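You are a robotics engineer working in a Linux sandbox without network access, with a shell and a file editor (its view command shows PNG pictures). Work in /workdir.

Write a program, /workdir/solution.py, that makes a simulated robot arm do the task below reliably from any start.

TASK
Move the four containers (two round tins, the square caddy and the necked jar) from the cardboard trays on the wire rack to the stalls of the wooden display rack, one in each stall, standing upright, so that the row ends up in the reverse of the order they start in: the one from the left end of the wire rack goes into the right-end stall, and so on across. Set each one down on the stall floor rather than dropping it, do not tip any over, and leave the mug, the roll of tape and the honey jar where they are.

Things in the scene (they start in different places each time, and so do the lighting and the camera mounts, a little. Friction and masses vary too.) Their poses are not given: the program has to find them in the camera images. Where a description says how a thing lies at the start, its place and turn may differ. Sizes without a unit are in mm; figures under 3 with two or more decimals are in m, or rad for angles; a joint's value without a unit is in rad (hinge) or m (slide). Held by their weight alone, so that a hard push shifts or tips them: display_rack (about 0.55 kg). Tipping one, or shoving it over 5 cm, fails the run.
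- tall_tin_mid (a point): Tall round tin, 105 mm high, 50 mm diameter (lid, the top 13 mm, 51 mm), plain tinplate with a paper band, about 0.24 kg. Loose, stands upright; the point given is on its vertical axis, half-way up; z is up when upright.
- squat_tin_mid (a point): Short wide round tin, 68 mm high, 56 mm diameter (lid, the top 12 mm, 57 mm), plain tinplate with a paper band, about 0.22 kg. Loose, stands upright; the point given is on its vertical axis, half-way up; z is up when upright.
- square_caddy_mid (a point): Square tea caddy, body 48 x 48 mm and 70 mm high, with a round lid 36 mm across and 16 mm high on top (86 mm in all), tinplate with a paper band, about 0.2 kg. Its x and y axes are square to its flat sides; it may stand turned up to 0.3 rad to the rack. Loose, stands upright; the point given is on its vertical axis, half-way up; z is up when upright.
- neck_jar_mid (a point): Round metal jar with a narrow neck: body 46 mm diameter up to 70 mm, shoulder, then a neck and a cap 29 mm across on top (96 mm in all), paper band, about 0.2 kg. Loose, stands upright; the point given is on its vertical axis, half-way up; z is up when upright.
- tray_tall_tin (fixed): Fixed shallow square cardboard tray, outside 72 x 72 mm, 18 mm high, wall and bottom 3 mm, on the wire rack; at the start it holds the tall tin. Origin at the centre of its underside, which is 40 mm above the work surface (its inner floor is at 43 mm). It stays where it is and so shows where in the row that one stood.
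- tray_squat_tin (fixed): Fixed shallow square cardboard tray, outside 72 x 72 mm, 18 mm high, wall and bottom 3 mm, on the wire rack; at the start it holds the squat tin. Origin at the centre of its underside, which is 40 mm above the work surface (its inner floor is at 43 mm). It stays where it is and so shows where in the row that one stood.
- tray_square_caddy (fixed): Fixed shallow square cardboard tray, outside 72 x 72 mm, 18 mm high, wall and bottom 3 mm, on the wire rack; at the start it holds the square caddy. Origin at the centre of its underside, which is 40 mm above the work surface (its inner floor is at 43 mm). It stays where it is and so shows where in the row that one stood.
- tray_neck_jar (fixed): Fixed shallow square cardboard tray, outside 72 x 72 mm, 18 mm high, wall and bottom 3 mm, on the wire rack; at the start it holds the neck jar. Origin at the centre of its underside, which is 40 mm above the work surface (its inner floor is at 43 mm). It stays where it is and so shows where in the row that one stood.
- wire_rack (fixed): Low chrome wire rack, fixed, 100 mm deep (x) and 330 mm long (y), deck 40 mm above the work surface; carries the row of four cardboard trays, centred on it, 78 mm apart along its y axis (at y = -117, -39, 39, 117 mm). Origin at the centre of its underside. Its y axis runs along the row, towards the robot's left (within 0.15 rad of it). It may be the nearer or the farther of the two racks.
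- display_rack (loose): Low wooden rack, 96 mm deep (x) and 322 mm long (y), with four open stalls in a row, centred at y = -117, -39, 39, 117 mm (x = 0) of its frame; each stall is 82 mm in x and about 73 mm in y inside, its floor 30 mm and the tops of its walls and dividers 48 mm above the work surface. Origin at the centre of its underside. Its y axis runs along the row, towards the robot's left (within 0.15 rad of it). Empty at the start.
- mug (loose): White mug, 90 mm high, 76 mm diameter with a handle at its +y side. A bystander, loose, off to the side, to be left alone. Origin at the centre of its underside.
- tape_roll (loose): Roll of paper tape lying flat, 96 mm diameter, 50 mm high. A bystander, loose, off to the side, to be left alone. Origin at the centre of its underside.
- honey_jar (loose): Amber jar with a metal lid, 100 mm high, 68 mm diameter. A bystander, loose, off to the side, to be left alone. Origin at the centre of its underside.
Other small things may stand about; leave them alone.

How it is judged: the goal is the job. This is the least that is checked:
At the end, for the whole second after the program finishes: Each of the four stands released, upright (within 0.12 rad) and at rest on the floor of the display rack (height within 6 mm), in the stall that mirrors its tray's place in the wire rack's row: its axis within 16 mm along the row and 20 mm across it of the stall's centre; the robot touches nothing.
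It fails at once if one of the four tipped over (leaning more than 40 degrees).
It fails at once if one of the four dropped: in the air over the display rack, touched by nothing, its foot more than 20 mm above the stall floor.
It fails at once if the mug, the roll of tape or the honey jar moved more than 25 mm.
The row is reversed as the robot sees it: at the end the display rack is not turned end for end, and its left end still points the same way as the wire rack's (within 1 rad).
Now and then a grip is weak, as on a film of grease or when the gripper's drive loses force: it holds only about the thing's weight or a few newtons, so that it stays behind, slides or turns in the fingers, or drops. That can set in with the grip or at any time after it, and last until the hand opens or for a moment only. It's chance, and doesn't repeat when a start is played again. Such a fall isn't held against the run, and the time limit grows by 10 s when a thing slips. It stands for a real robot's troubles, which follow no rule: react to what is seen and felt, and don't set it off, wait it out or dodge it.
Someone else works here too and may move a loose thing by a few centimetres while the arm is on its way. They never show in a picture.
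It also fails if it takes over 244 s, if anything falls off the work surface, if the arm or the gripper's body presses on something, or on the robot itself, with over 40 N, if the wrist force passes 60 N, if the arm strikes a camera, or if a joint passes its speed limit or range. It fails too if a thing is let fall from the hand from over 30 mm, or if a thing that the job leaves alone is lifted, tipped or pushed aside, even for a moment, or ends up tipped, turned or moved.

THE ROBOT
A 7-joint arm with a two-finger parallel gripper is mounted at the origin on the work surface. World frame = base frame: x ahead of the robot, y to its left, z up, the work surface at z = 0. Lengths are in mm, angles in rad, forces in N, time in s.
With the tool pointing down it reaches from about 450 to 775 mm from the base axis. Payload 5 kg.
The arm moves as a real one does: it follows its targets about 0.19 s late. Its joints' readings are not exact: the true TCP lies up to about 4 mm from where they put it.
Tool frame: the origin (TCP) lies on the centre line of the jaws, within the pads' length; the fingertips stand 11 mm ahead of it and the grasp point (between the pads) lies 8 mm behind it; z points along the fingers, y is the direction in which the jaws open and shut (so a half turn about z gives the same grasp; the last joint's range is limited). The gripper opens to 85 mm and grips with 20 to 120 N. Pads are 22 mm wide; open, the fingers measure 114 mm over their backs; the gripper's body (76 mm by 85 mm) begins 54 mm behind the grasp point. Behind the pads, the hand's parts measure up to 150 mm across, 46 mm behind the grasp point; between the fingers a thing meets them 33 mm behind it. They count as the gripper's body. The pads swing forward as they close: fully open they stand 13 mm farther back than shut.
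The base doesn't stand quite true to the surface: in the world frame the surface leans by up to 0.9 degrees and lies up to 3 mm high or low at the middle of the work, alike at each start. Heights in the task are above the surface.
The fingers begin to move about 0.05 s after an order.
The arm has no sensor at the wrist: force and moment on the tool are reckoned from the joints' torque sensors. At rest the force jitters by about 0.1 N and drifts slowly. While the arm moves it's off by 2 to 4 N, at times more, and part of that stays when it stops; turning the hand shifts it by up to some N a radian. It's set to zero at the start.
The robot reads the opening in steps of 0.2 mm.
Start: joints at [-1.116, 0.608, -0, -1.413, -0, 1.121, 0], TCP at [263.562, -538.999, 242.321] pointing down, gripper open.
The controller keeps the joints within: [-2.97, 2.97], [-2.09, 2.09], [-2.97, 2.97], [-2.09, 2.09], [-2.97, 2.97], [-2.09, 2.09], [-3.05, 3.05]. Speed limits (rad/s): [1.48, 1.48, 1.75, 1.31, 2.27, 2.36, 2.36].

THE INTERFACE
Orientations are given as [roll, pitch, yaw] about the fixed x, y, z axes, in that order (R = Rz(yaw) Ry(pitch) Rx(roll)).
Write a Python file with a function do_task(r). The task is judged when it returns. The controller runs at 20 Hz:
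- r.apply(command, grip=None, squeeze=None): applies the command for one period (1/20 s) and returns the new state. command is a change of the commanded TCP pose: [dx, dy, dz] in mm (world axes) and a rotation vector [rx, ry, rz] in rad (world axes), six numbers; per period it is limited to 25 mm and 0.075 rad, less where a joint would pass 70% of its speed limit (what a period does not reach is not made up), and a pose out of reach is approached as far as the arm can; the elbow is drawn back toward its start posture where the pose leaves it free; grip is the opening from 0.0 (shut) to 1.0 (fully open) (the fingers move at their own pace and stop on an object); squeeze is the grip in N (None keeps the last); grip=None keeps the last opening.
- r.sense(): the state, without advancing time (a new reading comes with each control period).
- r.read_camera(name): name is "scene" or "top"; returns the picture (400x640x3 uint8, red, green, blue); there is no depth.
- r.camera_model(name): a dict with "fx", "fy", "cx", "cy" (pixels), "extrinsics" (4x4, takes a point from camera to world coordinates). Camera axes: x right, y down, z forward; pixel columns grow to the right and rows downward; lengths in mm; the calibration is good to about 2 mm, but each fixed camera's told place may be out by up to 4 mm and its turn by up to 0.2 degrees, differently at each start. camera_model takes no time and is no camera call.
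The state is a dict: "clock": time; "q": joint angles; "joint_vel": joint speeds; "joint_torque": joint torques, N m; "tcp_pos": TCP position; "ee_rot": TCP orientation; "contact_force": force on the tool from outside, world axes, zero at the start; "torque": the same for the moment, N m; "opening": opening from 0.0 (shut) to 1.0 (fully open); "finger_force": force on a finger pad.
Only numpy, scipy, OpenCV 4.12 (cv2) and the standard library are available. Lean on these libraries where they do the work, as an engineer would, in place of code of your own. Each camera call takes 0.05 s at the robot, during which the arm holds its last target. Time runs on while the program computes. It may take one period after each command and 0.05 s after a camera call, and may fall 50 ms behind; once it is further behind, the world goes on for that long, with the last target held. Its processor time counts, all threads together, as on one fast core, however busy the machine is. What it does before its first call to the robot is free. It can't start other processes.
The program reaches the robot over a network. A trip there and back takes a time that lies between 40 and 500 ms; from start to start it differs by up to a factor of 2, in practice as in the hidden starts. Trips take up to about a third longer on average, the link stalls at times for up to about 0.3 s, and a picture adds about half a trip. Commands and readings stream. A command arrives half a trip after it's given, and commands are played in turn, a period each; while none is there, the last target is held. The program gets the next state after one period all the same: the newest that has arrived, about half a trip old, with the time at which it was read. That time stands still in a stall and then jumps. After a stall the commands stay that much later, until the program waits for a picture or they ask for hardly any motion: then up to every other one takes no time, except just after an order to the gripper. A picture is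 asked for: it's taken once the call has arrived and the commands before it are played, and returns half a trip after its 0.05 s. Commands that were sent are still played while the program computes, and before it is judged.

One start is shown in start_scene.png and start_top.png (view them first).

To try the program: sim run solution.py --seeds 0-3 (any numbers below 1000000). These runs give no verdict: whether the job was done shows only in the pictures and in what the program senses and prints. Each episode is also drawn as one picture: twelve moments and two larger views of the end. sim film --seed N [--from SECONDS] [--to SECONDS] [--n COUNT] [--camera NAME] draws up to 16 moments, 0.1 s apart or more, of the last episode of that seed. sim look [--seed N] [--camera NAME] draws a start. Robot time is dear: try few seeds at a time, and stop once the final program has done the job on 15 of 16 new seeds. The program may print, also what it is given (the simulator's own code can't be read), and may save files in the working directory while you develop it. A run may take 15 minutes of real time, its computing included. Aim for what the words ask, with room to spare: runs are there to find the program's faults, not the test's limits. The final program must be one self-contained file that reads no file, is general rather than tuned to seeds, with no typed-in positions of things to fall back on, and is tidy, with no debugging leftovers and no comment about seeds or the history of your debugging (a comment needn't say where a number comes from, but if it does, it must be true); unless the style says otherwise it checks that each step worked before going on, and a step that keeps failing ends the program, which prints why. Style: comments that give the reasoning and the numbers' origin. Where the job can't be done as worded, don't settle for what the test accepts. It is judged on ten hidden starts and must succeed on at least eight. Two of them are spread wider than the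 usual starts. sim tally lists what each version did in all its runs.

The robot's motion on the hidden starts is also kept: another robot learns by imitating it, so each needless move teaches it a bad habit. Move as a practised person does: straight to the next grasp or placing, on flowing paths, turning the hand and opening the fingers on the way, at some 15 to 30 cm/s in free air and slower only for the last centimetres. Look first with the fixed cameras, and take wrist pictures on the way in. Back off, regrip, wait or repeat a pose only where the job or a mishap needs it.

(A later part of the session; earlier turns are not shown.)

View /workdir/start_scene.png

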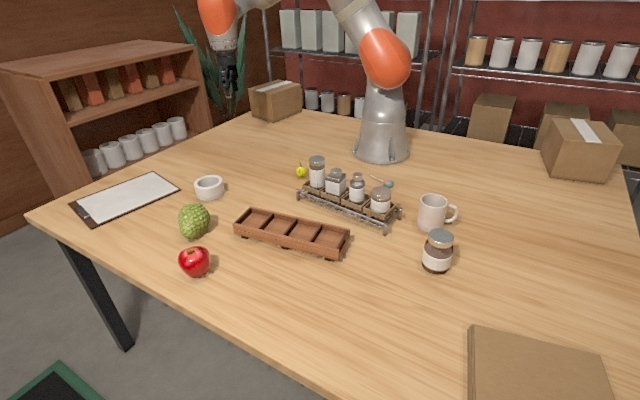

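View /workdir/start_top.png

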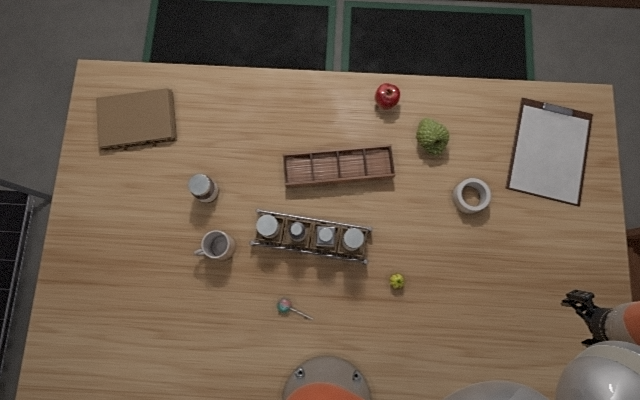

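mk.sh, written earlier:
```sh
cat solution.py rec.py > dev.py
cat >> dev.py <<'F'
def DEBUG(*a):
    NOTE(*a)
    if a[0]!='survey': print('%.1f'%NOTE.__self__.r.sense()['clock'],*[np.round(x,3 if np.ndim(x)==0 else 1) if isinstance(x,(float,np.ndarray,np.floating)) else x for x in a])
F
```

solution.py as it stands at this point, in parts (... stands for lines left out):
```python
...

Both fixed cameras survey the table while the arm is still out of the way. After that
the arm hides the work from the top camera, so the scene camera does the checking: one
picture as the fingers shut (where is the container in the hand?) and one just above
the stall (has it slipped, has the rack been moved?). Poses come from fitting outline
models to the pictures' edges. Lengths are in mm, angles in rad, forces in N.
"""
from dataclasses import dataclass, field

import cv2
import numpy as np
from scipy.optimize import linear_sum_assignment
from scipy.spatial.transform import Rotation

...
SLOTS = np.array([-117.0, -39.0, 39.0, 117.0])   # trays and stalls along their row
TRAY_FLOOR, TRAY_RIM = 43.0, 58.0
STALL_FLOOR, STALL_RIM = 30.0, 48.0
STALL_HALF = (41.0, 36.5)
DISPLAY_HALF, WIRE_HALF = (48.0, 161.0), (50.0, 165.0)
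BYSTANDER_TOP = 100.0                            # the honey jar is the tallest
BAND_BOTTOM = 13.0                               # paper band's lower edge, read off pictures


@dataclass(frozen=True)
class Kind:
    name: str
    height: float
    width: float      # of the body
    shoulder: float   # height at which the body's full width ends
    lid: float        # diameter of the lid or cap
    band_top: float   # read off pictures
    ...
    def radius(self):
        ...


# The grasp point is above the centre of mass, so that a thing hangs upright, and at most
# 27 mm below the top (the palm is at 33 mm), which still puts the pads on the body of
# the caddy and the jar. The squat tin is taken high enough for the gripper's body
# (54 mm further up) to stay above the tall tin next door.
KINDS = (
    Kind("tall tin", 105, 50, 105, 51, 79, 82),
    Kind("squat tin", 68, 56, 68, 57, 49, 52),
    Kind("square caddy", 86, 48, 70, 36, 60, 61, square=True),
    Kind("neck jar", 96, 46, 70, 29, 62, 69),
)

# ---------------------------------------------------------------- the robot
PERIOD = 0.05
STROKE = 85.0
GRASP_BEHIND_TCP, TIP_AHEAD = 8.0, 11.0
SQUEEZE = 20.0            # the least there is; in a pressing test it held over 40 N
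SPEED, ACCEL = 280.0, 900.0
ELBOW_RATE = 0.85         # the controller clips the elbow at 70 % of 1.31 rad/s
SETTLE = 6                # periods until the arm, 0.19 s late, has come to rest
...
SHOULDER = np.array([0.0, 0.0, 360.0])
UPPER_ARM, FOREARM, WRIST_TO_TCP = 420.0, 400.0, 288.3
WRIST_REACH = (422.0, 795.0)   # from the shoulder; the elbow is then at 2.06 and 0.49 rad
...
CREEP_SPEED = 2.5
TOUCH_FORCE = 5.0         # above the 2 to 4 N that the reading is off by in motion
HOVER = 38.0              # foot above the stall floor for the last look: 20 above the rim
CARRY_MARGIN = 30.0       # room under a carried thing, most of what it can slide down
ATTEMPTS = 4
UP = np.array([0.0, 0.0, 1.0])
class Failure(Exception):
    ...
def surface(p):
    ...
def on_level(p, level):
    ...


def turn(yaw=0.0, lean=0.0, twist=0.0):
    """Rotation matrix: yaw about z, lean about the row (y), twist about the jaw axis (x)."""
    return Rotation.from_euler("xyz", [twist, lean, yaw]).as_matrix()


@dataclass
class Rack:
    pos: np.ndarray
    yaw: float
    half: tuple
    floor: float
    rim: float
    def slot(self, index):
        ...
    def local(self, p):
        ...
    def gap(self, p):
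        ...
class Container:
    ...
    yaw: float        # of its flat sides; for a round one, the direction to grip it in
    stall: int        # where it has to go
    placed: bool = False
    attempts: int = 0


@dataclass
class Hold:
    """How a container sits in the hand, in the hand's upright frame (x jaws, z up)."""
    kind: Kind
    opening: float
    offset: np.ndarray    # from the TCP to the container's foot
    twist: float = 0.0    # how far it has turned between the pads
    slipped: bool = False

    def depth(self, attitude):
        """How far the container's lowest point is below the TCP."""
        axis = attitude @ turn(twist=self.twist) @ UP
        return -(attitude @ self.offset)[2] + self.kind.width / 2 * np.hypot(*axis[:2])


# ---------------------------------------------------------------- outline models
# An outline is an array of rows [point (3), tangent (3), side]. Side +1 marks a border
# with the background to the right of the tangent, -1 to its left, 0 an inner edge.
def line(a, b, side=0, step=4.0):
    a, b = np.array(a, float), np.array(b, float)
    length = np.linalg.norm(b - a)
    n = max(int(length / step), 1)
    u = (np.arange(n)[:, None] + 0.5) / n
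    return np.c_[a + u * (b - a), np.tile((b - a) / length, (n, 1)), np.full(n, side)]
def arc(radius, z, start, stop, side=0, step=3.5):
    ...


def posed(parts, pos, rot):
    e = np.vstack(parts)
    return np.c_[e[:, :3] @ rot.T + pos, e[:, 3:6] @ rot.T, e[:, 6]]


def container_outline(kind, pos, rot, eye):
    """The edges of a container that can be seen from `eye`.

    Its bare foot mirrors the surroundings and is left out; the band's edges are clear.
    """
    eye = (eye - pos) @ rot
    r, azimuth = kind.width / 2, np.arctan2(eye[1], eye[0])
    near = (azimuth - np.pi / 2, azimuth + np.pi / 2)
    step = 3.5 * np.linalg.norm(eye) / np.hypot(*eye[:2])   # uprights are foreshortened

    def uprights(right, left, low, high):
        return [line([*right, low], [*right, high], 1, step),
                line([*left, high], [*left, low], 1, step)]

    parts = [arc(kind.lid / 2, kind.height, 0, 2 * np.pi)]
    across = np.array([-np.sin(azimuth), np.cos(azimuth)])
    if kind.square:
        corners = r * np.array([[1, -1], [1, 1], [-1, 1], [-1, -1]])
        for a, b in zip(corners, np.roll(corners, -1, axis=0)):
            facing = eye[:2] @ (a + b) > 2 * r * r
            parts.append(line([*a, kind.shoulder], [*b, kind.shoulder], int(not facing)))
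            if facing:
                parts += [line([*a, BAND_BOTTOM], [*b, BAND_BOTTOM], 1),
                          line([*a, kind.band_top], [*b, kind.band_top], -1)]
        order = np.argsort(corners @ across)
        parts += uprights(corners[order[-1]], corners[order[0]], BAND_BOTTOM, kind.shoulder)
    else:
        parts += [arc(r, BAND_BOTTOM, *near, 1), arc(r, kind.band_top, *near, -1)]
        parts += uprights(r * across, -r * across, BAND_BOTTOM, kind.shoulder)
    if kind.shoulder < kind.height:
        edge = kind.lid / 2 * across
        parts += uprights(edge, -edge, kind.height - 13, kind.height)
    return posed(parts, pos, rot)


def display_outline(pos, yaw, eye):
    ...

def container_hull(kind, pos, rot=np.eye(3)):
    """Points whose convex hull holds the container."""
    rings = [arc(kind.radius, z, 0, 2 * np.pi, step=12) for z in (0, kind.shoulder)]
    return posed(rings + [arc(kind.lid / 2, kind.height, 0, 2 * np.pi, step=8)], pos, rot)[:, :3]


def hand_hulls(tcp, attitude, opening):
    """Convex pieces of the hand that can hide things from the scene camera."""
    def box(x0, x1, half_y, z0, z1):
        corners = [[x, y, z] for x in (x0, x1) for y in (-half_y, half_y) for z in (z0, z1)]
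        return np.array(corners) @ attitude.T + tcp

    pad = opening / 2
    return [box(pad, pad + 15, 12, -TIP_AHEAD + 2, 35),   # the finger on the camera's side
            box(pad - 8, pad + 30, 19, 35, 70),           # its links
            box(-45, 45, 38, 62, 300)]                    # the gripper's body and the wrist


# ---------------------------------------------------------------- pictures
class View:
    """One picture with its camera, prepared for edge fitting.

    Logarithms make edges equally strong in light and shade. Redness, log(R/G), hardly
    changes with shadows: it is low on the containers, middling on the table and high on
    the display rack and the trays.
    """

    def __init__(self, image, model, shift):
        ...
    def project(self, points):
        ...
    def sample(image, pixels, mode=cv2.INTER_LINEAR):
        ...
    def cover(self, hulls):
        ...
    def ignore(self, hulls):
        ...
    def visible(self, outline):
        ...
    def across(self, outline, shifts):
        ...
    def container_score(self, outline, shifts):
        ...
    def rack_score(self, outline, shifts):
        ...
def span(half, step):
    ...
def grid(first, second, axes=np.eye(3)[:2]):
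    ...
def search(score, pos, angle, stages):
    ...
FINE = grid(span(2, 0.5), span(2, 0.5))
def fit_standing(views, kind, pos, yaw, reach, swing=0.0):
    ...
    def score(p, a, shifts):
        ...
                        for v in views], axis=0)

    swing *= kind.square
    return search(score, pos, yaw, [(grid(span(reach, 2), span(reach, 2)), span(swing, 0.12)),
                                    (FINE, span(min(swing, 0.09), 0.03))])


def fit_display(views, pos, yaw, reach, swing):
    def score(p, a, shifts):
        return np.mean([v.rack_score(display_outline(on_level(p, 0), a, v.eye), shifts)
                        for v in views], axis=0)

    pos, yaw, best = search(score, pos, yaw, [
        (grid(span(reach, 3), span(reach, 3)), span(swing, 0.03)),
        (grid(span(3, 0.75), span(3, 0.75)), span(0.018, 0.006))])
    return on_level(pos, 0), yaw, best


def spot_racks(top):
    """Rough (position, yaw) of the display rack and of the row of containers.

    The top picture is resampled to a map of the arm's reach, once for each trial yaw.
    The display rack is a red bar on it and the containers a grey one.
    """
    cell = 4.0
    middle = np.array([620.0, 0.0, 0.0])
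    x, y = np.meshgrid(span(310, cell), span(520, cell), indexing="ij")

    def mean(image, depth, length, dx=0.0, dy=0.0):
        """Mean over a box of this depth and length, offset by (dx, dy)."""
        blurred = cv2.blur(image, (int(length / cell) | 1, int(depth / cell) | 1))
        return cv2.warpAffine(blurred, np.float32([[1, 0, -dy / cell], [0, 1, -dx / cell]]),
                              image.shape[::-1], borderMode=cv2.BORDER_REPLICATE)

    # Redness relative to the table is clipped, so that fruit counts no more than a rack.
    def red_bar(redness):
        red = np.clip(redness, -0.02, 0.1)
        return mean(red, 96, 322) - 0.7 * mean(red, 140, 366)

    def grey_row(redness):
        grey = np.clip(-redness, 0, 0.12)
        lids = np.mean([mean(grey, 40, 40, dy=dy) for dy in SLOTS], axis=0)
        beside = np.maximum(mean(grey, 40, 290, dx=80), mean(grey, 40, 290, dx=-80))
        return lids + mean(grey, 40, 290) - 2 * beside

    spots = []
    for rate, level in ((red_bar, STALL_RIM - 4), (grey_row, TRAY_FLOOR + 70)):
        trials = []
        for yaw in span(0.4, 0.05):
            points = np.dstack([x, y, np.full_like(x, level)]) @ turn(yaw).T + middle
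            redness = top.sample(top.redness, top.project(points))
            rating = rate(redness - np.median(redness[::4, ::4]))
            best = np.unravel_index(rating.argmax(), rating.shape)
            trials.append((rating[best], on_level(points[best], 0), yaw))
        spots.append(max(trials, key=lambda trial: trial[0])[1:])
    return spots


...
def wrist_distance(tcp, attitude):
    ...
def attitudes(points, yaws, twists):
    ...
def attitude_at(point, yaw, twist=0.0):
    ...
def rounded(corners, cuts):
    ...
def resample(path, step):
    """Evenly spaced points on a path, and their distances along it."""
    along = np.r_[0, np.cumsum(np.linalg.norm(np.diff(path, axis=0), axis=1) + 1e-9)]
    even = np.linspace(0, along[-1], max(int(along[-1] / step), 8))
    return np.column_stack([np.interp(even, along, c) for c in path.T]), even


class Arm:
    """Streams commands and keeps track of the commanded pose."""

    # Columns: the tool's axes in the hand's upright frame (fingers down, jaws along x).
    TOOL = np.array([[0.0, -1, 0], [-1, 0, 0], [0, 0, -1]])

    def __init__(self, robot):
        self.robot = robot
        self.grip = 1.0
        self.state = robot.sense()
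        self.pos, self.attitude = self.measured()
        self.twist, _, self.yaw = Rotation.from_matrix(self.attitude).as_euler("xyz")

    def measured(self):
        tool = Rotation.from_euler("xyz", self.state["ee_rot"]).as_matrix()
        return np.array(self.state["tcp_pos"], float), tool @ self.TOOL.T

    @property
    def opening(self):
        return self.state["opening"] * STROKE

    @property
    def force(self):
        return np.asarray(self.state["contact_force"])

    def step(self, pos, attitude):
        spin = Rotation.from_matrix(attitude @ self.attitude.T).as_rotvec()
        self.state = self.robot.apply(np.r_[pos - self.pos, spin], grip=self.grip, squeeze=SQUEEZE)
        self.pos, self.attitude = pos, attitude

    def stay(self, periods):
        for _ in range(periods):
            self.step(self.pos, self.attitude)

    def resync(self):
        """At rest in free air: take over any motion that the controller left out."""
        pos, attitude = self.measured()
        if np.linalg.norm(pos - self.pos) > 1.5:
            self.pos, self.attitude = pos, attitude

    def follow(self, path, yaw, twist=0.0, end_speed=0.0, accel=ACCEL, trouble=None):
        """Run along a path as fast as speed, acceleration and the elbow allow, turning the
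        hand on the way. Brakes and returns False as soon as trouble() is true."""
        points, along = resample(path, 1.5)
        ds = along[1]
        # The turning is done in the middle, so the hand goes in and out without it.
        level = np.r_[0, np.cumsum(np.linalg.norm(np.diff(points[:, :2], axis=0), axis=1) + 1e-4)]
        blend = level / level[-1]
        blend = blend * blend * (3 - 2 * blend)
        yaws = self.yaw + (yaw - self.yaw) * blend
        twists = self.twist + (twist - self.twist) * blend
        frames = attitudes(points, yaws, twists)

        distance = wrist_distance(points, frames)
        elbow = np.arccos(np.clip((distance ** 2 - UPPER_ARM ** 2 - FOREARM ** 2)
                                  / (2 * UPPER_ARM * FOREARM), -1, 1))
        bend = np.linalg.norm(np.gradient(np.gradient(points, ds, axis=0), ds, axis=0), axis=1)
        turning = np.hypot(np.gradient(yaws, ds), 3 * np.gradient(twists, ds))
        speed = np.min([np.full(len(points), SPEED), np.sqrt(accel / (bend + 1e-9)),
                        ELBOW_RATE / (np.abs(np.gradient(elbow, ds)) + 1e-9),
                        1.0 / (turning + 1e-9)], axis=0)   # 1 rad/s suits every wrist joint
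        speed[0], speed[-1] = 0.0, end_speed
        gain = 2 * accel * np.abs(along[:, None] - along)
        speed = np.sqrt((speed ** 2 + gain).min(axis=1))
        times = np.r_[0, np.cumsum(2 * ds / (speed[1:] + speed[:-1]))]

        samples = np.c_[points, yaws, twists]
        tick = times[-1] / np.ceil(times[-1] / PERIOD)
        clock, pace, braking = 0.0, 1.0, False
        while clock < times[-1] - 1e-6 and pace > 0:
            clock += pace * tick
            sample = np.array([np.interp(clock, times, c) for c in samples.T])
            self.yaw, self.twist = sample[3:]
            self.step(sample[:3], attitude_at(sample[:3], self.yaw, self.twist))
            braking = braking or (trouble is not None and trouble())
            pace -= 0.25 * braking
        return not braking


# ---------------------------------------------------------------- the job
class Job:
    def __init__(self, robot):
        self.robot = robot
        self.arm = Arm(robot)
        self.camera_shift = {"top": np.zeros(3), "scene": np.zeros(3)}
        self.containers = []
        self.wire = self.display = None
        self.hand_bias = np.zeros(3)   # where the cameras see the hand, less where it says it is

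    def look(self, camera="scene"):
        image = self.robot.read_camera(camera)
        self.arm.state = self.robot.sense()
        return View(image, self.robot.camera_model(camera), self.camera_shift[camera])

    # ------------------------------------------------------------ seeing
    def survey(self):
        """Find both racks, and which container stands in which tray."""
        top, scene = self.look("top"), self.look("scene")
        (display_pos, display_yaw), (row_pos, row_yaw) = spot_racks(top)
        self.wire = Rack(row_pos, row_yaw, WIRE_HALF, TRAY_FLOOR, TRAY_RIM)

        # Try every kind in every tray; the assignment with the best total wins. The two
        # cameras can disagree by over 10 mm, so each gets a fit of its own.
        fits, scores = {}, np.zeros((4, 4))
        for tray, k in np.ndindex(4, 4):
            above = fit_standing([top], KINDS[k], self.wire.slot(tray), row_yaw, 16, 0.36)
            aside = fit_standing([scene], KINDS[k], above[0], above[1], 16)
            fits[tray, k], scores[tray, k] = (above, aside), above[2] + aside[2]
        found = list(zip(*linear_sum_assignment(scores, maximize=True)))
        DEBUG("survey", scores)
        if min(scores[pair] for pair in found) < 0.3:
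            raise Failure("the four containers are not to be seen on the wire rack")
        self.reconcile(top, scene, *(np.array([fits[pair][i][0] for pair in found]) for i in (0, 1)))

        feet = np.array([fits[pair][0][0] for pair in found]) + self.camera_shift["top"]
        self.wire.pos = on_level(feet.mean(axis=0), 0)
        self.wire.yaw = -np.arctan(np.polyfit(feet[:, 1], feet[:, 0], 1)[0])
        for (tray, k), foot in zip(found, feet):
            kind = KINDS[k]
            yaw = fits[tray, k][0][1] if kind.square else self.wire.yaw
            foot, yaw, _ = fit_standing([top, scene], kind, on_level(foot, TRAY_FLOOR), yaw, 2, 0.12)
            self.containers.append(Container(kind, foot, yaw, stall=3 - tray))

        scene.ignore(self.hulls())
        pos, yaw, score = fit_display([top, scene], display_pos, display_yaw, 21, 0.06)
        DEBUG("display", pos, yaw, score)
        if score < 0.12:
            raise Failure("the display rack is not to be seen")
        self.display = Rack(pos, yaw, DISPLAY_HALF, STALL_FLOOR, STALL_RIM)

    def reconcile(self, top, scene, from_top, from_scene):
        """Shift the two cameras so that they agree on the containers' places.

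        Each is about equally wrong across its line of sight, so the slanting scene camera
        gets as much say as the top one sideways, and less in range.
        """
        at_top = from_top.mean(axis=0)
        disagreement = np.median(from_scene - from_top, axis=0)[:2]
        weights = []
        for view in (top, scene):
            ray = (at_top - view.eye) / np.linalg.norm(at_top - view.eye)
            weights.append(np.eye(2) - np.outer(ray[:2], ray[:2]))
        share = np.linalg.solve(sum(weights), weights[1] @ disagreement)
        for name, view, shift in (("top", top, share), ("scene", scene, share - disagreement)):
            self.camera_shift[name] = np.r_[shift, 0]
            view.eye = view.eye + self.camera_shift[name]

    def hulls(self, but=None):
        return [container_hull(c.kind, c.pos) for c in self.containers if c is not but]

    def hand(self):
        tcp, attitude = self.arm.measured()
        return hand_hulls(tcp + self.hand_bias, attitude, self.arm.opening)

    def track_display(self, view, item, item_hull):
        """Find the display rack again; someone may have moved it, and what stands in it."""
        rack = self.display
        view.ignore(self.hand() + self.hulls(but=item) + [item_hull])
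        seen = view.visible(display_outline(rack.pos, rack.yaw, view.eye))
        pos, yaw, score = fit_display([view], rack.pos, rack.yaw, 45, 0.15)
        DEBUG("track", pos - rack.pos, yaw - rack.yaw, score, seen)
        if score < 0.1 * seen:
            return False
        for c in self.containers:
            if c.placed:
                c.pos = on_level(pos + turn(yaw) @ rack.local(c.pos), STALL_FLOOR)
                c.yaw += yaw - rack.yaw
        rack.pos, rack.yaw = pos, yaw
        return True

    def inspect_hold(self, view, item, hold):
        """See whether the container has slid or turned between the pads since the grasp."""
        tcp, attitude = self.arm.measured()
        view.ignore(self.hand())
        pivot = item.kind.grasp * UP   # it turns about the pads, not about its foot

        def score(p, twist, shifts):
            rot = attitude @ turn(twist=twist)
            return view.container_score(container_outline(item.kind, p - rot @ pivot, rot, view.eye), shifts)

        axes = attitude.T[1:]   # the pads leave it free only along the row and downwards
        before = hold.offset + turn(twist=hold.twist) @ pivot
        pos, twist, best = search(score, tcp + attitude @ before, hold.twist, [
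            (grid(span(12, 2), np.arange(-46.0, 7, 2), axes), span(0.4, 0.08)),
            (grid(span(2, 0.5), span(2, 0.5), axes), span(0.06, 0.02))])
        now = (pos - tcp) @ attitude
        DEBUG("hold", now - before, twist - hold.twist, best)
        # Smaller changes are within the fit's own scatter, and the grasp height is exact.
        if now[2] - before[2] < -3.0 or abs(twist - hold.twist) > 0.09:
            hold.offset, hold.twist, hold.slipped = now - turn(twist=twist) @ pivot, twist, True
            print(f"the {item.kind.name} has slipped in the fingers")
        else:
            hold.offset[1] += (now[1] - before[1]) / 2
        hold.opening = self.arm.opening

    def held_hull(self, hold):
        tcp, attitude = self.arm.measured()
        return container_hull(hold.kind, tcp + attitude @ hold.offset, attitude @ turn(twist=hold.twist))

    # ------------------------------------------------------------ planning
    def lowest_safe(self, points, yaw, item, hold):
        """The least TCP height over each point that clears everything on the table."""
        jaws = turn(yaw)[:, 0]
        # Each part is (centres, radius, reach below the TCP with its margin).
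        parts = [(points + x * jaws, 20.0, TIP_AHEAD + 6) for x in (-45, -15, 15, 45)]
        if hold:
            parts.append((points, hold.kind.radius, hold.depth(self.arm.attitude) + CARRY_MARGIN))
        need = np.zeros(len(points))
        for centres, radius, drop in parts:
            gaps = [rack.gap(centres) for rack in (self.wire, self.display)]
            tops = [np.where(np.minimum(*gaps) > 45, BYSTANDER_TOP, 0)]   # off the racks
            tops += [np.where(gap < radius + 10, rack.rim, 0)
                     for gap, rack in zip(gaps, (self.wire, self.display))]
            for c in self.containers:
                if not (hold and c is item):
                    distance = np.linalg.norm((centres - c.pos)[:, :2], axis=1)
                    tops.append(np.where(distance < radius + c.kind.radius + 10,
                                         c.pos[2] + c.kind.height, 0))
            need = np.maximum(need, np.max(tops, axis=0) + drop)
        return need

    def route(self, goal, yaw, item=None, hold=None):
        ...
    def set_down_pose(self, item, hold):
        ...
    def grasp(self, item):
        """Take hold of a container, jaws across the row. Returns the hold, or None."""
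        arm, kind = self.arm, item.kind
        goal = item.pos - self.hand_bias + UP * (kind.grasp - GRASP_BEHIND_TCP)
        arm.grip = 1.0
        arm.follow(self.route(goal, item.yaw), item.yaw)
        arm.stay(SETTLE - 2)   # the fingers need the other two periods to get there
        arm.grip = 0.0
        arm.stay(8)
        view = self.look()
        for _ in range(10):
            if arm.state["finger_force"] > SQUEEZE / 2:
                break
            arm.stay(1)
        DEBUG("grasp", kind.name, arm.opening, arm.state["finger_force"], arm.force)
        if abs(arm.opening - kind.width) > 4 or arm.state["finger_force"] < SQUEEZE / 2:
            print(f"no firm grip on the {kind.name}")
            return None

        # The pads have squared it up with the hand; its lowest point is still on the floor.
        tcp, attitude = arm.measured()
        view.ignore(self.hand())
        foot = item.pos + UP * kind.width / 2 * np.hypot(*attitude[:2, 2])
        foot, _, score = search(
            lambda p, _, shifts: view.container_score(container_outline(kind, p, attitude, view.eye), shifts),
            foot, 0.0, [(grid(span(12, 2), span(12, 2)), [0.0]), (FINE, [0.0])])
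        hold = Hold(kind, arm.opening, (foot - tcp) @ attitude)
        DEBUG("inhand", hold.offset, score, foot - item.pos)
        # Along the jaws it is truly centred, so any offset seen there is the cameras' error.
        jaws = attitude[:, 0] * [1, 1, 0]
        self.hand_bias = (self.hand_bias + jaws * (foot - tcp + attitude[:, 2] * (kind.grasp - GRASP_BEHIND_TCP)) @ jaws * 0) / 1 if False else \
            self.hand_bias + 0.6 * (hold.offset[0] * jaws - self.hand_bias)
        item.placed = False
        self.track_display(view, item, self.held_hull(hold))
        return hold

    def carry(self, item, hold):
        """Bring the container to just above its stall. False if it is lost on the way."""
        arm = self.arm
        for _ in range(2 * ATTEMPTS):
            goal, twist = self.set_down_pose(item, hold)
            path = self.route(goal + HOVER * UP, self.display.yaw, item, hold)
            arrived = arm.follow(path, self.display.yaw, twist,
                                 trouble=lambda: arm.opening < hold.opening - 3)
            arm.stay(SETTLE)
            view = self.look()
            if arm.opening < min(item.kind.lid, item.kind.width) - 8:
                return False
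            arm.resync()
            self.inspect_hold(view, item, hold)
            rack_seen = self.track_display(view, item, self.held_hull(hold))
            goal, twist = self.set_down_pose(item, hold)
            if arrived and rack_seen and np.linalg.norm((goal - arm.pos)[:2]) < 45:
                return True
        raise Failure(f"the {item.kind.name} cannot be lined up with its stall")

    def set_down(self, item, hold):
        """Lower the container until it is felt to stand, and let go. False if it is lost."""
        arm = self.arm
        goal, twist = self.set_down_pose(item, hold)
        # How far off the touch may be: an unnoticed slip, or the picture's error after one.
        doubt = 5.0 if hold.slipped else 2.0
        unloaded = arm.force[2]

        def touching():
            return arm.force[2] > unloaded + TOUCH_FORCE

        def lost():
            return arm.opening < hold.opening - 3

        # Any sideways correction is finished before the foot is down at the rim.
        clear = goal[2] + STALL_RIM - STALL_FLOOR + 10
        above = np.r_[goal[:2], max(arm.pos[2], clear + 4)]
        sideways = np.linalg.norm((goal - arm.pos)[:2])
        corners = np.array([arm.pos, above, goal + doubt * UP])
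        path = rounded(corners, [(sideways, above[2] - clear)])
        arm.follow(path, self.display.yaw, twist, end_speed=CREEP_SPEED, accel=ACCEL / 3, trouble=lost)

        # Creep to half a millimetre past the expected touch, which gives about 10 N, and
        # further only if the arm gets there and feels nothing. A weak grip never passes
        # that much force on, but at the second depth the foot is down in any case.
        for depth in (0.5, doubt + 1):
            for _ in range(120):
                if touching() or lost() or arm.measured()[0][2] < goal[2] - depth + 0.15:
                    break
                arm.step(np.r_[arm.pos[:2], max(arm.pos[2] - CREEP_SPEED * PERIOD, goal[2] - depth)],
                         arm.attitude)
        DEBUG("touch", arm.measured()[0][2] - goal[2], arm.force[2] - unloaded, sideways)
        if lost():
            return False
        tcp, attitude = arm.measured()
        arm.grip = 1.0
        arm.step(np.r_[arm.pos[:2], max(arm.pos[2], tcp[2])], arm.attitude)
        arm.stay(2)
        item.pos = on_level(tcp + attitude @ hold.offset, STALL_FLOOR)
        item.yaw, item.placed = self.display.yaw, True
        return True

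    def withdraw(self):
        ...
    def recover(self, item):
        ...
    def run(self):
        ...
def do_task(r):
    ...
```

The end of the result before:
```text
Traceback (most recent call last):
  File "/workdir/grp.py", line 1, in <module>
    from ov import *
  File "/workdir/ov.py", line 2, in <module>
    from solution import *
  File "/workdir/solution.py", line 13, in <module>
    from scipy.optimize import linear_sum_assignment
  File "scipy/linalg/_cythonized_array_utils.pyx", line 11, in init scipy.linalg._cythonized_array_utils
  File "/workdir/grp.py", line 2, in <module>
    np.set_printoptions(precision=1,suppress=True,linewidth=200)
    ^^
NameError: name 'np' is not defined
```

```bash
cd /workdir; mv grp.py edgegroups.py; python3 edgegroups.py
```

```text
9 squar inha [ 470.  -237.1] [-4.2  1.  -2.5  0.5  3.2  2.3]
9 squar hold [662.3 181. ] [ 5.5  1.4 -2.   2.6 -6.   3.6]
9 squat inha [492.   -2.9] [-0.8  1.3  0.8  1.9  4.2  3.3]
9 squat hold [651. -58.] [3.2 2.8 5.  2.6 3.8 3.8]
9 tall  inha [ 472.8 -158.9] [-2.2  1.2 -2.   2.3  0.5  4.3]
9 tall  hold [672.7  97.3] [ 1.5  1.6  1.2  2.4 -6.   4.8]
9 neck  inha [484.5 -82.7] [-4.2  0.9 -1.   2.4  2.5  6. ]
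9 neck  hold [663.4  18.7] [-1.5  1.1  0.2  2.2 -6.   4.5]
10 tall  inha [ 710.9 -110.1] [ 2.   1.1 -0.5  3.3  1.2  7.5]
10 tall  hold [473.5 135.4] [ 0.   1.4 -1.2  2.6  0.   5.4]
10 squar inha [704.2 123.3] [ 0.   0.5 -0.8  2.7  1.   6.3]
10 squar hold [452.  -99.6] [-6.   0.8 -3.2  3.1 -1.   5.4]
10 neck  inha [710.5 -35.6] [ 2.2  1.2 -0.5  3.3  0.8  7.3]
10 neck  hold [463.9  55.9] [-6.   1.  -1.8  2.9 -0.8  6.2]
10 squat inha [705.3  42.1] [-1.8  1.7  0.   3.  -1.   5.1]
10 squat hold [453.3 -19.9] [ 0.2  1.6 -1.2  3.1 -3.   4.8]
11 squat inha [ 702.5 -120.7] [-2.8  1.7 -0.2  2.5  1.5  4. ]
11 squat hold [506.5 180.8] [-6.   0.6 -6.   0.8 -6.   1.2]
11 squar inha [669.5 114.8] [-3.   1.3 -2.8  1.3  1.   7. ]
11 squar hold [499.8 -53.6] [-5.   1.9 -3.5  2.2 -0.8  4.2]
11 tall  inha [691.5 -42.6] [ 2.   1.3 -1.2  2.3  1.   5.8]
11 tall  hold [506.2 102.3] [ 0.5  1.3 -1.5  1.9  0.5  2.8]
11 neck  inha [681.8  33.2] [-2.2  1.7 -1.5  0.9  0.8  5.3]
11 neck  hold [503.5  25.3] [-4.8  1.7 -2.2  1.7 -0.8  3.1]
12 tall  inha [500.3 -54.3] [ 1.8  0.8 -1.8  2.7  1.2  3.3]
12 tall  hold [699.8 269.8] [-3.5  0.6 -0.2  1.5 -1.5  3.5]
12 neck  inha [535.  175.9] [-4.2  1.6 -2.5  2.1  1.2  4.5]
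12 neck  hold [713.   30.9] [-3.8  1.2 -2.8  2.3 -2.2  5. ]
12 squar inha [506.9  21.3] [-6.   1.  -1.   2.3  0.8  5.2]
12 squar hold [702.9 187.4] [-5.5  1.  -2.   1.5 -2.5  4.7]
12 squat inha [520.5  98.9] [-4.2  1.2 -1.2  2.4  0.8  2.9]
12 squat hold [709.1 109.9] [-3.   1.6 -1.2  1.5 -5.5  4.5]
```

```bash
cd /workdir; python3 - <<'E'
s=open('solution.py').read()
def rep(a,b,n=1):
    global s
    assert s.count(a)>=1,a
    s=s.replace(a,b)
def between(a,b,new):
    global s
    i=s.index(a);j=s.index(b,i);s=s[:i]+new+s[j:]
rep('''def container_outline(kind, pos, rot, eye):
    """The edges of a container that can be seen from `eye`.

    Its bare foot mirrors the surroundings and is left out; the band's edges are clear.
    """''','''def container_outline(kind, pos, rot, eye, lower_edge=True):
    """The edges of a container that can be seen from `eye`.

    Its bare foot mirrors the surroundings and is left out. The band's lower edge is
    strong, but runs together with the foot or a tray's wall and so is a few mm off.
    """''')
rep('''            if facing:
                parts += [line([*a, BAND_BOTTOM], [*b, BAND_BOTTOM], 1),
                          line([*a, kind.band_top], [*b, kind.band_top], -1)]
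''','''            if facing:
                parts += [line([*a, z], [*b, z], side) for z, side in band]
''')
rep('''        parts += [arc(r, BAND_BOTTOM, *near, 1), arc(r, kind.band_top, *near, -1)]
''','''        parts += [arc(r, z, *near, side) for z, side in band]
''')
rep('''    parts = [arc(kind.lid / 2, kind.height, 0, 2 * np.pi)]
''','''    parts = [arc(kind.lid / 2, kind.height, 0, 2 * np.pi)]
    band = [(kind.band_top, -1), (BAND_BOTTOM, 1)][:1 + lower_edge]
''')
rep('105, 51, 79, 82','105, 51, 78.5, 82');rep('57, 49, 52','57, 48.5, 52');rep('36, 60, 61','36, 58.5, 61');rep('29, 62, 69','29, 61, 69')
between('    return [box(pad, pad + 15','\n\n\n# ---------------------------------------------------------------- pictures','''    return [box(pad, pad + 13, 11, -6, 35),       # the finger on the camera's side
            box(pad - 6, pad + 28, 17, 38, 70),   # its links
            box(-36, 36, 32, 76, 300)]            # the gripper's body and the wrist''')
between('def fit_display(','def spot_racks','''def fit_held(view, kind, pads, attitude, twist, coarse, twists):
    """Fit a container between the pads. `pads` is the point of its axis at grasp height.

    `coarse` holds the shifts to try, which must be a grid(); the fine search keeps to the
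    same plane and does without the band's lower edge.
    """
    def scorer(lower_edge):
        def score(p, a, shifts):
            rot = attitude @ turn(twist=a)
            outline = container_outline(kind, p - rot @ UP * kind.grasp, rot, view.eye, lower_edge)
            return view.container_score(outline, shifts)
        return score

    first, second, axes = coarse
    pads, twist, best = search(scorer(True), pads, twist, [(grid(first, second, axes), twists)])
    pads, twist, _ = search(scorer(False), pads, twist, [
        (grid(span(2, 0.5), span(4, 0.5), axes), span(min(twists[-1], 0.06), 0.02))])
    return pads, twist, best


def fit_display(views, pos, yaw, reach, swing):
    def score(p, a, shifts):
        return np.mean([v.rack_score(display_outline(on_level(p, 0), a, v.eye), shifts)
                        for v in views], axis=0)

    pos, yaw, best = search(score, pos, yaw, [
        (grid(span(reach, 3), span(reach, 3)), span(swing, 0.03)),
        (grid(span(3, 0.75), span(3, 0.75)), span(0.018, 0.006))])
    return on_level(pos, 0), yaw, best


''')
rep('''    `coarse` holds the shifts to try, which must be a grid(); the fine search keeps to the
    same plane''','''    `coarse` holds the arguments of the grid() of shifts; the fine search keeps to the
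    same plane''')
rep('''        self.hand_bias = np.zeros(3)   # where the cameras see the hand, less where it says it is
''','')
rep('''        for name, view, shift in (("top", top, share), ("scene", scene, share - disagreement)):
            self.camera_shift[name] = np.r_[shift, 0]
            view.eye = view.eye + self.camera_shift[name]
''','''        top.eye = top.eye + self.shift_camera("top", at_top, np.r_[share, 0])
        scene.eye = scene.eye + self.shift_camera("scene", at_top, np.r_[share - disagreement, 0])
        return np.r_[share, 0]

    def shift_camera(self, name, point, change):
        """Correct a camera, by the least shift that moves what it sees at `point` by `change`."""
        ray = point - np.asarray(self.robot.camera_model(name)["extrinsics"])[:3, 3]
        shift = change - ray * (ray @ change) / (ray @ ray)
        self.camera_shift[name] = self.camera_shift[name] + shift
        return shift
''')
rep('''        self.reconcile(top, scene, *(np.array([fits[pair][i][0] for pair in found]) for i in (0, 1)))

        feet = np.array([fits[pair][0][0] for pair in found]) + self.camera_shift["top"]
''','''        from_top, from_scene = (np.array([fits[pair][i][0] for pair in found]) for i in (0, 1))
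        feet = from_top + self.reconcile(top, scene, from_top, from_scene)

''')
rep('''in range.
        """''','''in range. Returns the
        correction to what the top camera saw.
        """''')
rep('hand_hulls(tcp + self.hand_bias, attitude','hand_hulls(tcp, attitude')
between('        pos, yaw, score = fit_display([view], rack.pos, rack.yaw, 45','        for c in self.containers:\n            if c.placed','''        pos, yaw, score = fit_display([view], rack.pos, rack.yaw, 0, 0)
        elsewhere = fit_display([view], rack.pos, rack.yaw, 48, 0.15)
        DEBUG("track", pos - rack.pos, yaw - rack.yaw, score, elsewhere[0] - rack.pos, elsewhere[2], seen)
        if elsewhere[2] > 1.25 * score:
            pos, yaw, score = elsewhere
        else:   # it stands where it stood; a half-hidden view only fine-tunes the pose
            trust = seen ** 2 / 2
            pos, yaw = rack.pos + trust * (pos - rack.pos), rack.yaw + trust * (yaw - rack.yaw)
        if score < 0.12 * seen:
            return False
''')
between('    def inspect_hold','    # ------------------------------------------------------------ planning','''    def first_hold(self, view, item):
        """Measure a fresh grasp, and use it to correct the cameras against the hand."""
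        kind = item.kind
        tcp, attitude = self.arm.measured()
        view.ignore(self.hand())
        # The pads have squared it up with the hand; its lowest point is still on the floor.
        foot = item.pos + UP * kind.width / 2 * np.hypot(*attitude[:2, 2])
        level_axes = turn(self.arm.yaw).T[[1, 0]]
        pads, _, score = fit_held(view, kind, foot + attitude @ UP * kind.grasp, attitude, 0.0,
                                  (span(12, 2), span(12, 2), level_axes), [0.0])
        # Along the jaws it is truly centred, so what is seen there is error: mostly the
        # cameras', and partly this one fit's.
        error = 0.6 * ((pads - tcp) @ attitude[:, 0]) * level_axes[1]
        DEBUG("inhand", (pads - tcp) @ attitude, score)
        self.shift_camera("top", pads, -error)
        view.eye = view.eye + self.shift_camera("scene", pads, -error)
        for thing in (self.wire, self.display, *self.containers):
            thing.pos = thing.pos - error
        return Hold(kind, self.arm.opening, (pads - error - tcp) @ attitude)

    def inspect_hold(self, view, hold):
        """See whether the container has slid or turned between the pads since the grasp."""
        tcp, attitude = self.arm.measured()
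        view.ignore(self.hand())
        # The pads leave it free only along the row and downwards, and to turn.
        pads, twist, score = fit_held(
            view, hold.kind, tcp + attitude @ hold.grasped, attitude, 0.0,
            (span(12, 2), np.arange(-46.0, 5, 2), attitude.T[1:]), span(0.4, 0.08))
        change = (pads - tcp) @ attitude - hold.grasped
        DEBUG("hold", change, twist, score)
        hold.slide, hold.opening = max(-change[2], 0.0), self.arm.opening
        # Without a slip the fit scatters by about 1.5 mm and 0.04 rad, so it is only
        # averaged in sideways, and the height known from the grasp stands.
        hold.slipped = hold.slide > 4.0 or abs(twist) > 0.1
        hold.pads = hold.grasped + change * (1 if hold.slipped else np.array([0, 0.5, 0]))
        hold.twist = twist * hold.slipped
        if hold.slipped:
            print(f"the {hold.kind.name} has slid {hold.slide:.0f} mm and turned {twist:.2f} rad")

    def held_hull(self, hold):
        tcp, attitude = self.arm.measured()
        return container_hull(hold.kind, tcp + attitude @ hold.offset, attitude @ turn(twist=hold.twist))

''')
between('@dataclass\nclass Hold','    def depth','''class Hold:
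    """How a container sits in the hand, in the hand's upright frame (x jaws, z up)."""

    def __init__(self, kind, opening, pads):
        self.kind, self.opening = kind, opening
        # From the TCP to the point of its axis at grasp height: at the grasp, and now.
        self.grasped = self.pads = pads
        self.slide = 0.0      # how far it was last seen to have slid down
        self.twist = 0.0      # how far it has turned between the pads
        self.slipped = False

    @property
    def offset(self):
        """From the TCP to the container's foot."""
        return self.pads - turn(twist=self.twist) @ UP * self.kind.grasp

''')
rep('item.pos - self.hand_bias + UP','item.pos + UP')
between("        # The pads have squared it up with the hand; its lowest point is still on the floor.\n        tcp, attitude = arm.measured()","        item.placed = False","        hold = self.first_hold(view, item)\n")
rep('self.inspect_hold(view, item, hold)','self.inspect_hold(view, hold)')
rep('doubt = 5.0 if hold.slipped else 2.0','doubt = 4.0 if hold.slipped else 1.5 + hold.slide')
rep('''        for depth in (0.5, doubt + 1):''','''        for depth in (0.5, 5.0 if hold.slipped else 2.5):''')
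rep('from dataclasses import dataclass, field','from dataclasses import dataclass')
open('solution.py','w').write(s)
E
cat >> mk.sh <<'E'
cat >> dev.py <<'F'
_run=Job.run
def _run2(self):
    _run(self)
    print('END',self.arm.state['clock'])
    self.arm.follow(np.array([self.arm.pos,[330,-480,260]]),0.0);self.arm.stay(4)
    top=self.look('top');top.ignore(self.hulls())
    p,y,_=fit_display([top],self.display.pos,self.display.yaw,9,.03);top.ignore([]);R=Rack(p,y,DISPLAY_HALF,30,48)
    for c in self.containers:
        q,_,sc=fit_standing([top],c.kind,R.slot(c.stall),c.yaw,16,.12);DEBUG('TOP',c.kind.name,(q-R.slot(c.stall))@turn(y),sc)
Job.run=_run2
F
E
sh mk.sh; sim run dev.py --seeds 4-11 | grep -v -e track -e drawn
```

```text
seed 4: ran (40.98 s, 1.32 s of it while the program computed)
  peaks (forces smoothed over 0.04 s; joint_speed as a share of its limit): {'wrist_N': 16.24, 'joint_speed': 0.63}
  printed:
    1.5 display [683.5 -93.7  -1.5] -0.1 0.477
    5.2 grasp neck jar 44.801 20.057 [-0.5  3.5 11. ]
    5.2 inhand [0.3 1.1 7.7] 0.138
    8.3 hold [ 0.  1. -2.] -0.02 0.223
    10.3 touch 2.493 5.126 0.754
    13.3 grasp tall tin 50.1 19.65 [0.1 2.5 8.2]
    13.3 inhand [-0.7 -1.   7.8] 0.201
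    16.5 hold [0.  2.  2.5] -0.1 0.131
    18.6 touch -0.09 6.544 1.0
    21.7 grasp square caddy 47.451 21.108 [-1.7  2.6 12. ]
    21.7 inhand [0.8 2.  7.7] 0.091
    24.4 hold [0.  1.5 2. ] 0.04 0.121
    26.5 touch 0.1 5.949 0.869
    29.4 grasp squat tin 55.881 18.735 [-3.5  3.1 15.9]
    29.4 inhand [0.4 0.  7.6] 0.179
    32.2 hold [ 0. -0.  2.] -0.1 0.143
    34.4 touch 0.113 6.026 0.134
    36.2 final neck jar [-2.4 -1.2  0. ] 0.316
    36.2 final square caddy [-1.8 -1.7  0. ] 0.264
    36.2 final squat tin [-1.  -0.1  0. ] 0.185
    36.2 final tall tin [-0.2 -3.   0. ] 0.123
    END 36.2167
    39.4 TOP neck jar [-0.8 -1.6  0. ] 0.496
    39.4 TOP square caddy [-1.3 -2.6  0. ] 0.443
    39.4 TOP squat tin [-1.6  0.8  0. ] 0.562
    39.4 TOP tall tin [-0.   0.5  0. ] 0.527
    log 16
seed 5: ran (42.18 s, 1.37 s of it while the program computed)
  peaks (forces smoothed over 0.04 s; joint_speed as a share of its limit): {'wrist_N': 33.69, 'joint_speed': 0.61}
  printed:
    1.6 display [444.6  88.5  -1.9] -0.138 0.432
    5.6 grasp square caddy 47.451 22.02 [ 1.  -0.8 10.8]
    5.6 inhand [3.9 1.6 7.7] 0.191
    9.3 hold [ 0. -1.  2.] 0.06 0.132
    11.4 touch 0.223 7.667 0.902
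    14.5 grasp tall tin 50.1 19.779 [ 2.2 -1.   8.1]
    14.5 inhand [-2.2  0.5  7.8] 0.253
    17.5 hold [-0.  -0.5  1. ] 0.08 0.144
    19.6 touch 0.143 8.862 0.49
    22.6 grasp neck jar 44.801 19.485 [-1.1 -0.4 11.3]
    22.6 inhand [4.1 1.6 7.8] 0.262
    25.5 hold [-0.   0.5  1.5] 0.02 0.214
    27.6 touch 0.229 8.165 0.304
    30.7 grasp squat tin 55.881 19.218 [ 0.   0.2 12.5]
    30.7 inhand [-1.1  1.5  7.7] 0.212
    33.1 hold [-0.  -2.5 -0. ] 0.08 0.223
    35.1 touch 0.329 6.451 1.219
    37.1 final square caddy [-3.  -0.4  0. ] 0.271
    37.1 final neck jar [-3.5 -0.5  0. ] 0.437
    37.1 final squat tin [-0.1  1.   0. ] 0.41
    37.1 final tall tin [ 1.2 -1.3  0. ] 0.304
    END 37.0917
    40.6 TOP square caddy [-1.  -0.1  0. ] 0.421
    40.6 TOP neck jar [-0.9 -0.6  0. ] 0.404
    40.6 TOP squat tin [-0.6  0.9  0. ] 0.497
    40.6 TOP tall tin [2.  0.3 0. ] 0.501
    log 14
seed 6: ran (40.77 s, 1.28 s of it while the program computed)
  peaks (forces smoothed over 0.04 s; joint_speed as a share of its limit): {'wrist_N': 48.75, 'joint_speed': 0.64}
  printed:
    1.7 display [710.7  10.3  -2.3] -0.05 0.541
    5.5 grasp tall tin 50.1 19.834 [-2.  -1.4  7.1]
    5.5 inhand [ 1.  -2.   7.9] 0.129
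    8.7 hold [0.  5.5 2.5] 0.0 0.164
    10.8 touch 0.256 5.305 2.75
    13.9 grasp square caddy 47.692 20.167 [-0.6 -4.  11. ]
    13.9 inhand [1.4 0.5 7.7] 0.116
    17.3 hold [-0.  -0.5  2. ] 0.18 0.091
    the square caddy has slid 0 mm and turned 0.18 rad
    19.1 touch 12.637 16.607 1.244
    22.1 grasp squat tin 55.881 18.759 [-2.9 -2.4 20. ]
    22.1 inhand [0.8 0.6 7.6] 0.158
    24.7 hold [-0.   1.5 -1. ] -0.02 0.195
    26.2 touch 4.028 14.01 0.854
    29.3 grasp neck jar 45.042 19.478 [-2.4 -2.6 11.6]
    29.3 inhand [-0.1  0.5  7.7] 0.146
    31.8 hold [-0.   0.5  1.5] 0.0 0.178
    33.9 touch 0.099 6.511 0.25
    35.7 final tall tin [-1.5  0.4  0. ] 0.362
    35.7 final squat tin [ 0.  -0.5  0. ] 0.413
    35.7 final neck jar [ 0.6 -1.5  0. ] 0.291
    35.7 final square caddy [ 3.1 12.1  0. ] 0.073
    END 35.725
    39.2 TOP tall tin [0.5 0.5 0. ] 0.508
    39.2 TOP squat tin [ 1.5 -0.4  0. ] 0.483
    39.2 TOP neck jar [ 1. -1.  0.] 0.468
    39.2 TOP square caddy [-0.4 10.   0. ] 0.236
    log 15
seed 7: ran (41.92 s, 1.35 s of it while the program computed)
  peaks (forces smoothed over 0.04 s; joint_speed as a share of its limit): {'wrist_N': 28.97, 'joint_speed': 0.61}
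  printed:
    1.4 display [395.5 173.1  -2.3] 0.094 0.334
    5.7 grasp squat tin 55.881 19.478 [-3. -2. 11.]
    5.7 inhand [-0.1  1.   7.7] 0.234
    9.0 hold [ 0.  -0.5  1.5] -0.02 0.233
    11.0 touch 0.178 5.055 0.833
    14.3 grasp square caddy 47.451 22.279 [ 0.3 -2.6  5.5]
    14.3 inhand [0.8 0.4 7.8] 0.239
    17.7 hold [-0.  -1.   1.5] -0.02 0.144
    19.8 touch 0.08 6.41 0.673
    22.8 grasp neck jar 45.042 21.124 [ 1.1 -2.   3.2]
    22.8 inhand [0.4 0.5 7.9] 0.277
    25.3 hold [-0.   1.5  2. ] -0.02 0.214
    27.4 touch 0.008 7.068 0.668
    30.4 grasp tall tin 50.1 19.723 [-0.2 -1.3  7.5]
    30.4 inhand [-2.7 -0.5  7.7] 0.25
    32.9 hold [-0.  -0.5  0.5] 0.0 0.234
    35.0 touch 0.146 7.468 0.548
    36.8 final squat tin [0.1 1.  0. ] 0.404
    36.8 final neck jar [-1.5  0.1  0. ] 0.416
    36.8 final tall tin [3.1 0.7 0. ] 0.4
    36.8 final square caddy [ 1.4 -0.6  0. ] 0.275
    END 36.775
    40.4 TOP squat tin [1.7 2.3 0. ] 0.505
    40.4 TOP neck jar [0.3 3.  0. ] 0.362
    40.4 TOP tall tin [5.4 3.5 0. ] 0.499
    40.4 TOP square caddy [0.6 1.4 0. ] 0.432
    log 13
seed 8: ran (38.2 s, 1.39 s of it while the program computed)
  peaks (forces smoothed over 0.04 s; joint_speed as a share of its limit): {'wrist_N': 18.88, 'joint_speed': 0.64}; upsets: ['display_rack was moved 16 mm at 6.7 s']
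  printed:
    1.1 display [625.2 -96.1  -1.2] -0.038 0.492
    4.6 grasp tall tin 50.1 19.523 [-3.6  3.2 10.4]
    4.6 inhand [ 3.4 -1.9  7.8] 0.099
    7.3 hold [0.  3.  1.5] 0.0 0.16
    9.3 touch 0.288 6.252 14.763
    12.4 grasp neck jar 44.801 22.329 [-5.5  1.1 16.4]
    12.4 inhand [-3.5  0.   7.8] 0.098
    15.6 hold [-0.  -5.5 -0.5] -0.08 0.119
    17.7 touch -0.117 7.091 2.75
    20.7 grasp squat tin 55.881 18.48 [-5.7  1.5 17.6]
    20.7 inhand [5.  0.5 7.7] 0.114
    22.9 hold [-0.   2.   3.5] -0.02 0.176
    24.8 touch 0.246 5.604 1.154
    27.7 grasp square caddy 47.692 20.796 [-2.8  2.4 15. ]
    27.7 inhand [0.9 0.5 7.8] 0.08
    30.4 hold [ 0.  -2.   1.5] 0.0 0.13
    32.4 touch -0.042 6.417 0.933
    34.0 final tall tin [-0.5  1.   0. ] 0.304
    34.0 final squat tin [-2.5 -1.1  0. ] 0.306
    34.0 final square caddy [-1.4 -1.6  0. ] 0.219
    34.0 final neck jar [2.  0.1 0. ] 0.169
    END 33.9667
    36.7 TOP tall tin [1.4 3.1 0. ] 0.551
    36.7 TOP squat tin [-1.5  0.4  0. ] 0.598
    36.7 TOP square caddy [-1.5 -0.1  0. ] 0.48
    36.7 TOP neck jar [2.9 3.6 0. ] 0.414
    log 17
seed 9: ran (38.98 s, 1.32 s of it while the program computed)
  peaks (forces smoothed over 0.04 s; joint_speed as a share of its limit): {'wrist_N': 24.32, 'joint_speed': 0.6}; upsets: ['display_rack was moved 22 mm at 6.9 s']
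  printed:
    1.1 display [ 4.299e+02 -1.365e+02 -2.000e-01] 0.12 0.382
    4.7 grasp tall tin 50.1 20.087 [-3.3 -0.4  4.9]
    4.7 inhand [5.  3.1 7.8] 0.172
    7.6 hold [ 0.  -4.5 -1. ] 0.06 0.191
    10.1 touch -0.127 8.554 14.567
    13.1 grasp squat tin 55.881 19.784 [-3.6 -2.7  7.5]
    13.1 inhand [ 2.5 -1.5  7.8] 0.198
    16.4 hold [-0.   2.5 -0.5] 0.08 0.186
    18.5 touch -0.157 5.684 1.25
    21.6 grasp square caddy 47.451 21.144 [-1.9 -0.2  4.7]
    21.6 inhand [4.  1.6 7.8] 0.163
    23.9 hold [ 0. -1.  1.] 0.08 0.139
    25.9 touch -0.016 9.13 0.397
    28.8 grasp neck jar 45.042 19.728 [-3.2 -1.3  8.7]
    28.8 inhand [-1.5  0.5  7.8] 0.293
    31.6 hold [0. 1. 0.] 0.04 0.183
    33.6 touch -0.062 8.492 0.679
    35.2 final tall tin [ 2.  -0.2  0. ] 0.391
    35.2 final square caddy [-3.  -0.1  0. ] 0.269
    35.2 final neck jar [-0.1 -1.   0. ] 0.354
    35.2 final squat tin [1.4 3.4 0. ] 0.306
    END 35.2083
    37.5 TOP tall tin [7.1 4.2 0. ] 0.451
    37.5 TOP square caddy [1.4 2.9 0. ] 0.355
    37.5 TOP neck jar [3.7 1.6 0. ] 0.427
    37.5 TOP squat tin [1.6 4.8 0. ] 0.573
    log 18
seed 10: ran (43.75 s, 1.36 s of it while the program computed)
  peaks (forces smoothed over 0.04 s; joint_speed as a share of its limit): {'wrist_N': 14.6, 'joint_speed': 0.64}
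  printed:
    1.7 display [705.6  11.   -2.3] 0.1 0.413
    6.0 grasp neck jar 44.801 20.635 [-2.2  1.8 11.9]
    6.0 inhand [4.5 2.  7.7] 0.141
    9.1 hold [ 0.  -0.5  1.5] 0.02 0.172
    11.3 touch 0.239 5.208 0.25
    14.4 grasp square caddy 47.451 21.461 [0.2 0.5 7.4]
    14.4 inhand [0.9 2.4 7.8] 0.118
    17.9 hold [-0.  -2.5  3. ] -0.1 0.15
    20.2 touch -0.036 5.281 1.249
    23.5 grasp squat tin 55.881 19.386 [-2.9  0.7 11.4]
    23.5 inhand [0.4 2.  7.8] 0.16
    26.2 hold [ 0.  -0.   3.5] -0.02 0.173
    28.3 touch 0.217 5.465 0.096
    31.5 grasp tall tin 50.1 19.873 [-0.1  1.5  7.2]
    31.5 inhand [-3.7 -1.5  7.8] 0.147
    34.5 hold [ 0.  -0.5  3. ] 0.02 0.151
    36.6 touch 0.072 6.282 0.14
    38.5 final neck jar [-3.6 -0.6  0. ] 0.281
    38.5 final squat tin [-1.7 -1.8  0. ] 0.392
    38.5 final tall tin [2.6 0.7 0. ] 0.236
    38.5 final square caddy [-3.1 -1.2  0. ] 0.226
    END 38.4833
    42.1 TOP neck jar [-2.  -0.3  0. ] 0.434
    42.1 TOP squat tin [-1.1 -1.4  0. ] 0.558
    42.1 TOP tall tin [3.1 1.2 0. ] 0.566
    42.1 TOP square caddy [-3.6 -0.7  0. ] 0.484
    log 19
seed 11: ran (40.2 s, 1.4 s of it while the program computed)
  peaks (forces smoothed over 0.04 s; joint_speed as a share of its limit): {'wrist_N': 16.7, 'joint_speed': 0.63}
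  printed:
    1.3 display [635.5  78.1  -2.5] -0.112 0.553
    5.1 grasp neck jar 44.801 16.481 [-0.7  0.1  2.7]
    5.1 inhand [-0.6  0.5  7.9] 0.193
    8.6 hold [ -0.   -0.  -11.5] -0.04 0.276
    the neck jar has slid 11 mm and turned -0.04 rad
    10.8 touch 2.353 5.152 0.312
    13.7 grasp squat tin 55.881 18.714 [-5.  -0.5 16.9]
    13.7 inhand [-0.6 -0.1  7.6] 0.249
    16.6 hold [-0.  -1.   1.5] -0.04 0.242
    18.6 touch 0.141 6.259 0.5
    21.4 grasp tall tin 50.1 19.565 [-2.4  1.1 10.4]
    21.4 inhand [0.4 0.  7.8] 0.148
    24.4 hold [-0.  1.  1.] 0.02 0.226
    26.3 touch 0.225 6.861 0.495
    29.2 grasp square caddy 47.451 20.633 [-3.4 -0.7 11.5]
    29.2 inhand [1.9 2.  7.8] 0.182
    31.5 hold [-0.  -0.5  3. ] -0.06 0.189
    33.5 touch 0.038 7.208 0.288
    35.3 final neck jar [0.4 1.  0. ] 0.461
    35.3 final tall tin [-0.5  0.4  0. ] 0.434
    35.3 final square caddy [-1.9 -1.2  0. ] 0.419
    35.3 final squat tin [-0.1  1.   0. ] 0.333
    END 35.2917
    38.7 TOP neck jar [-0.2 -2.5  0. ] 0.474
    38.7 TOP tall tin [ 0.5 -4.   0. ] 0.54
    38.7 TOP square caddy [ 0.1 -5.   0. ] 0.474
    38.7 TOP squat tin [ 2.  -3.8  0. ] 0.583
    log 20
8 run
```

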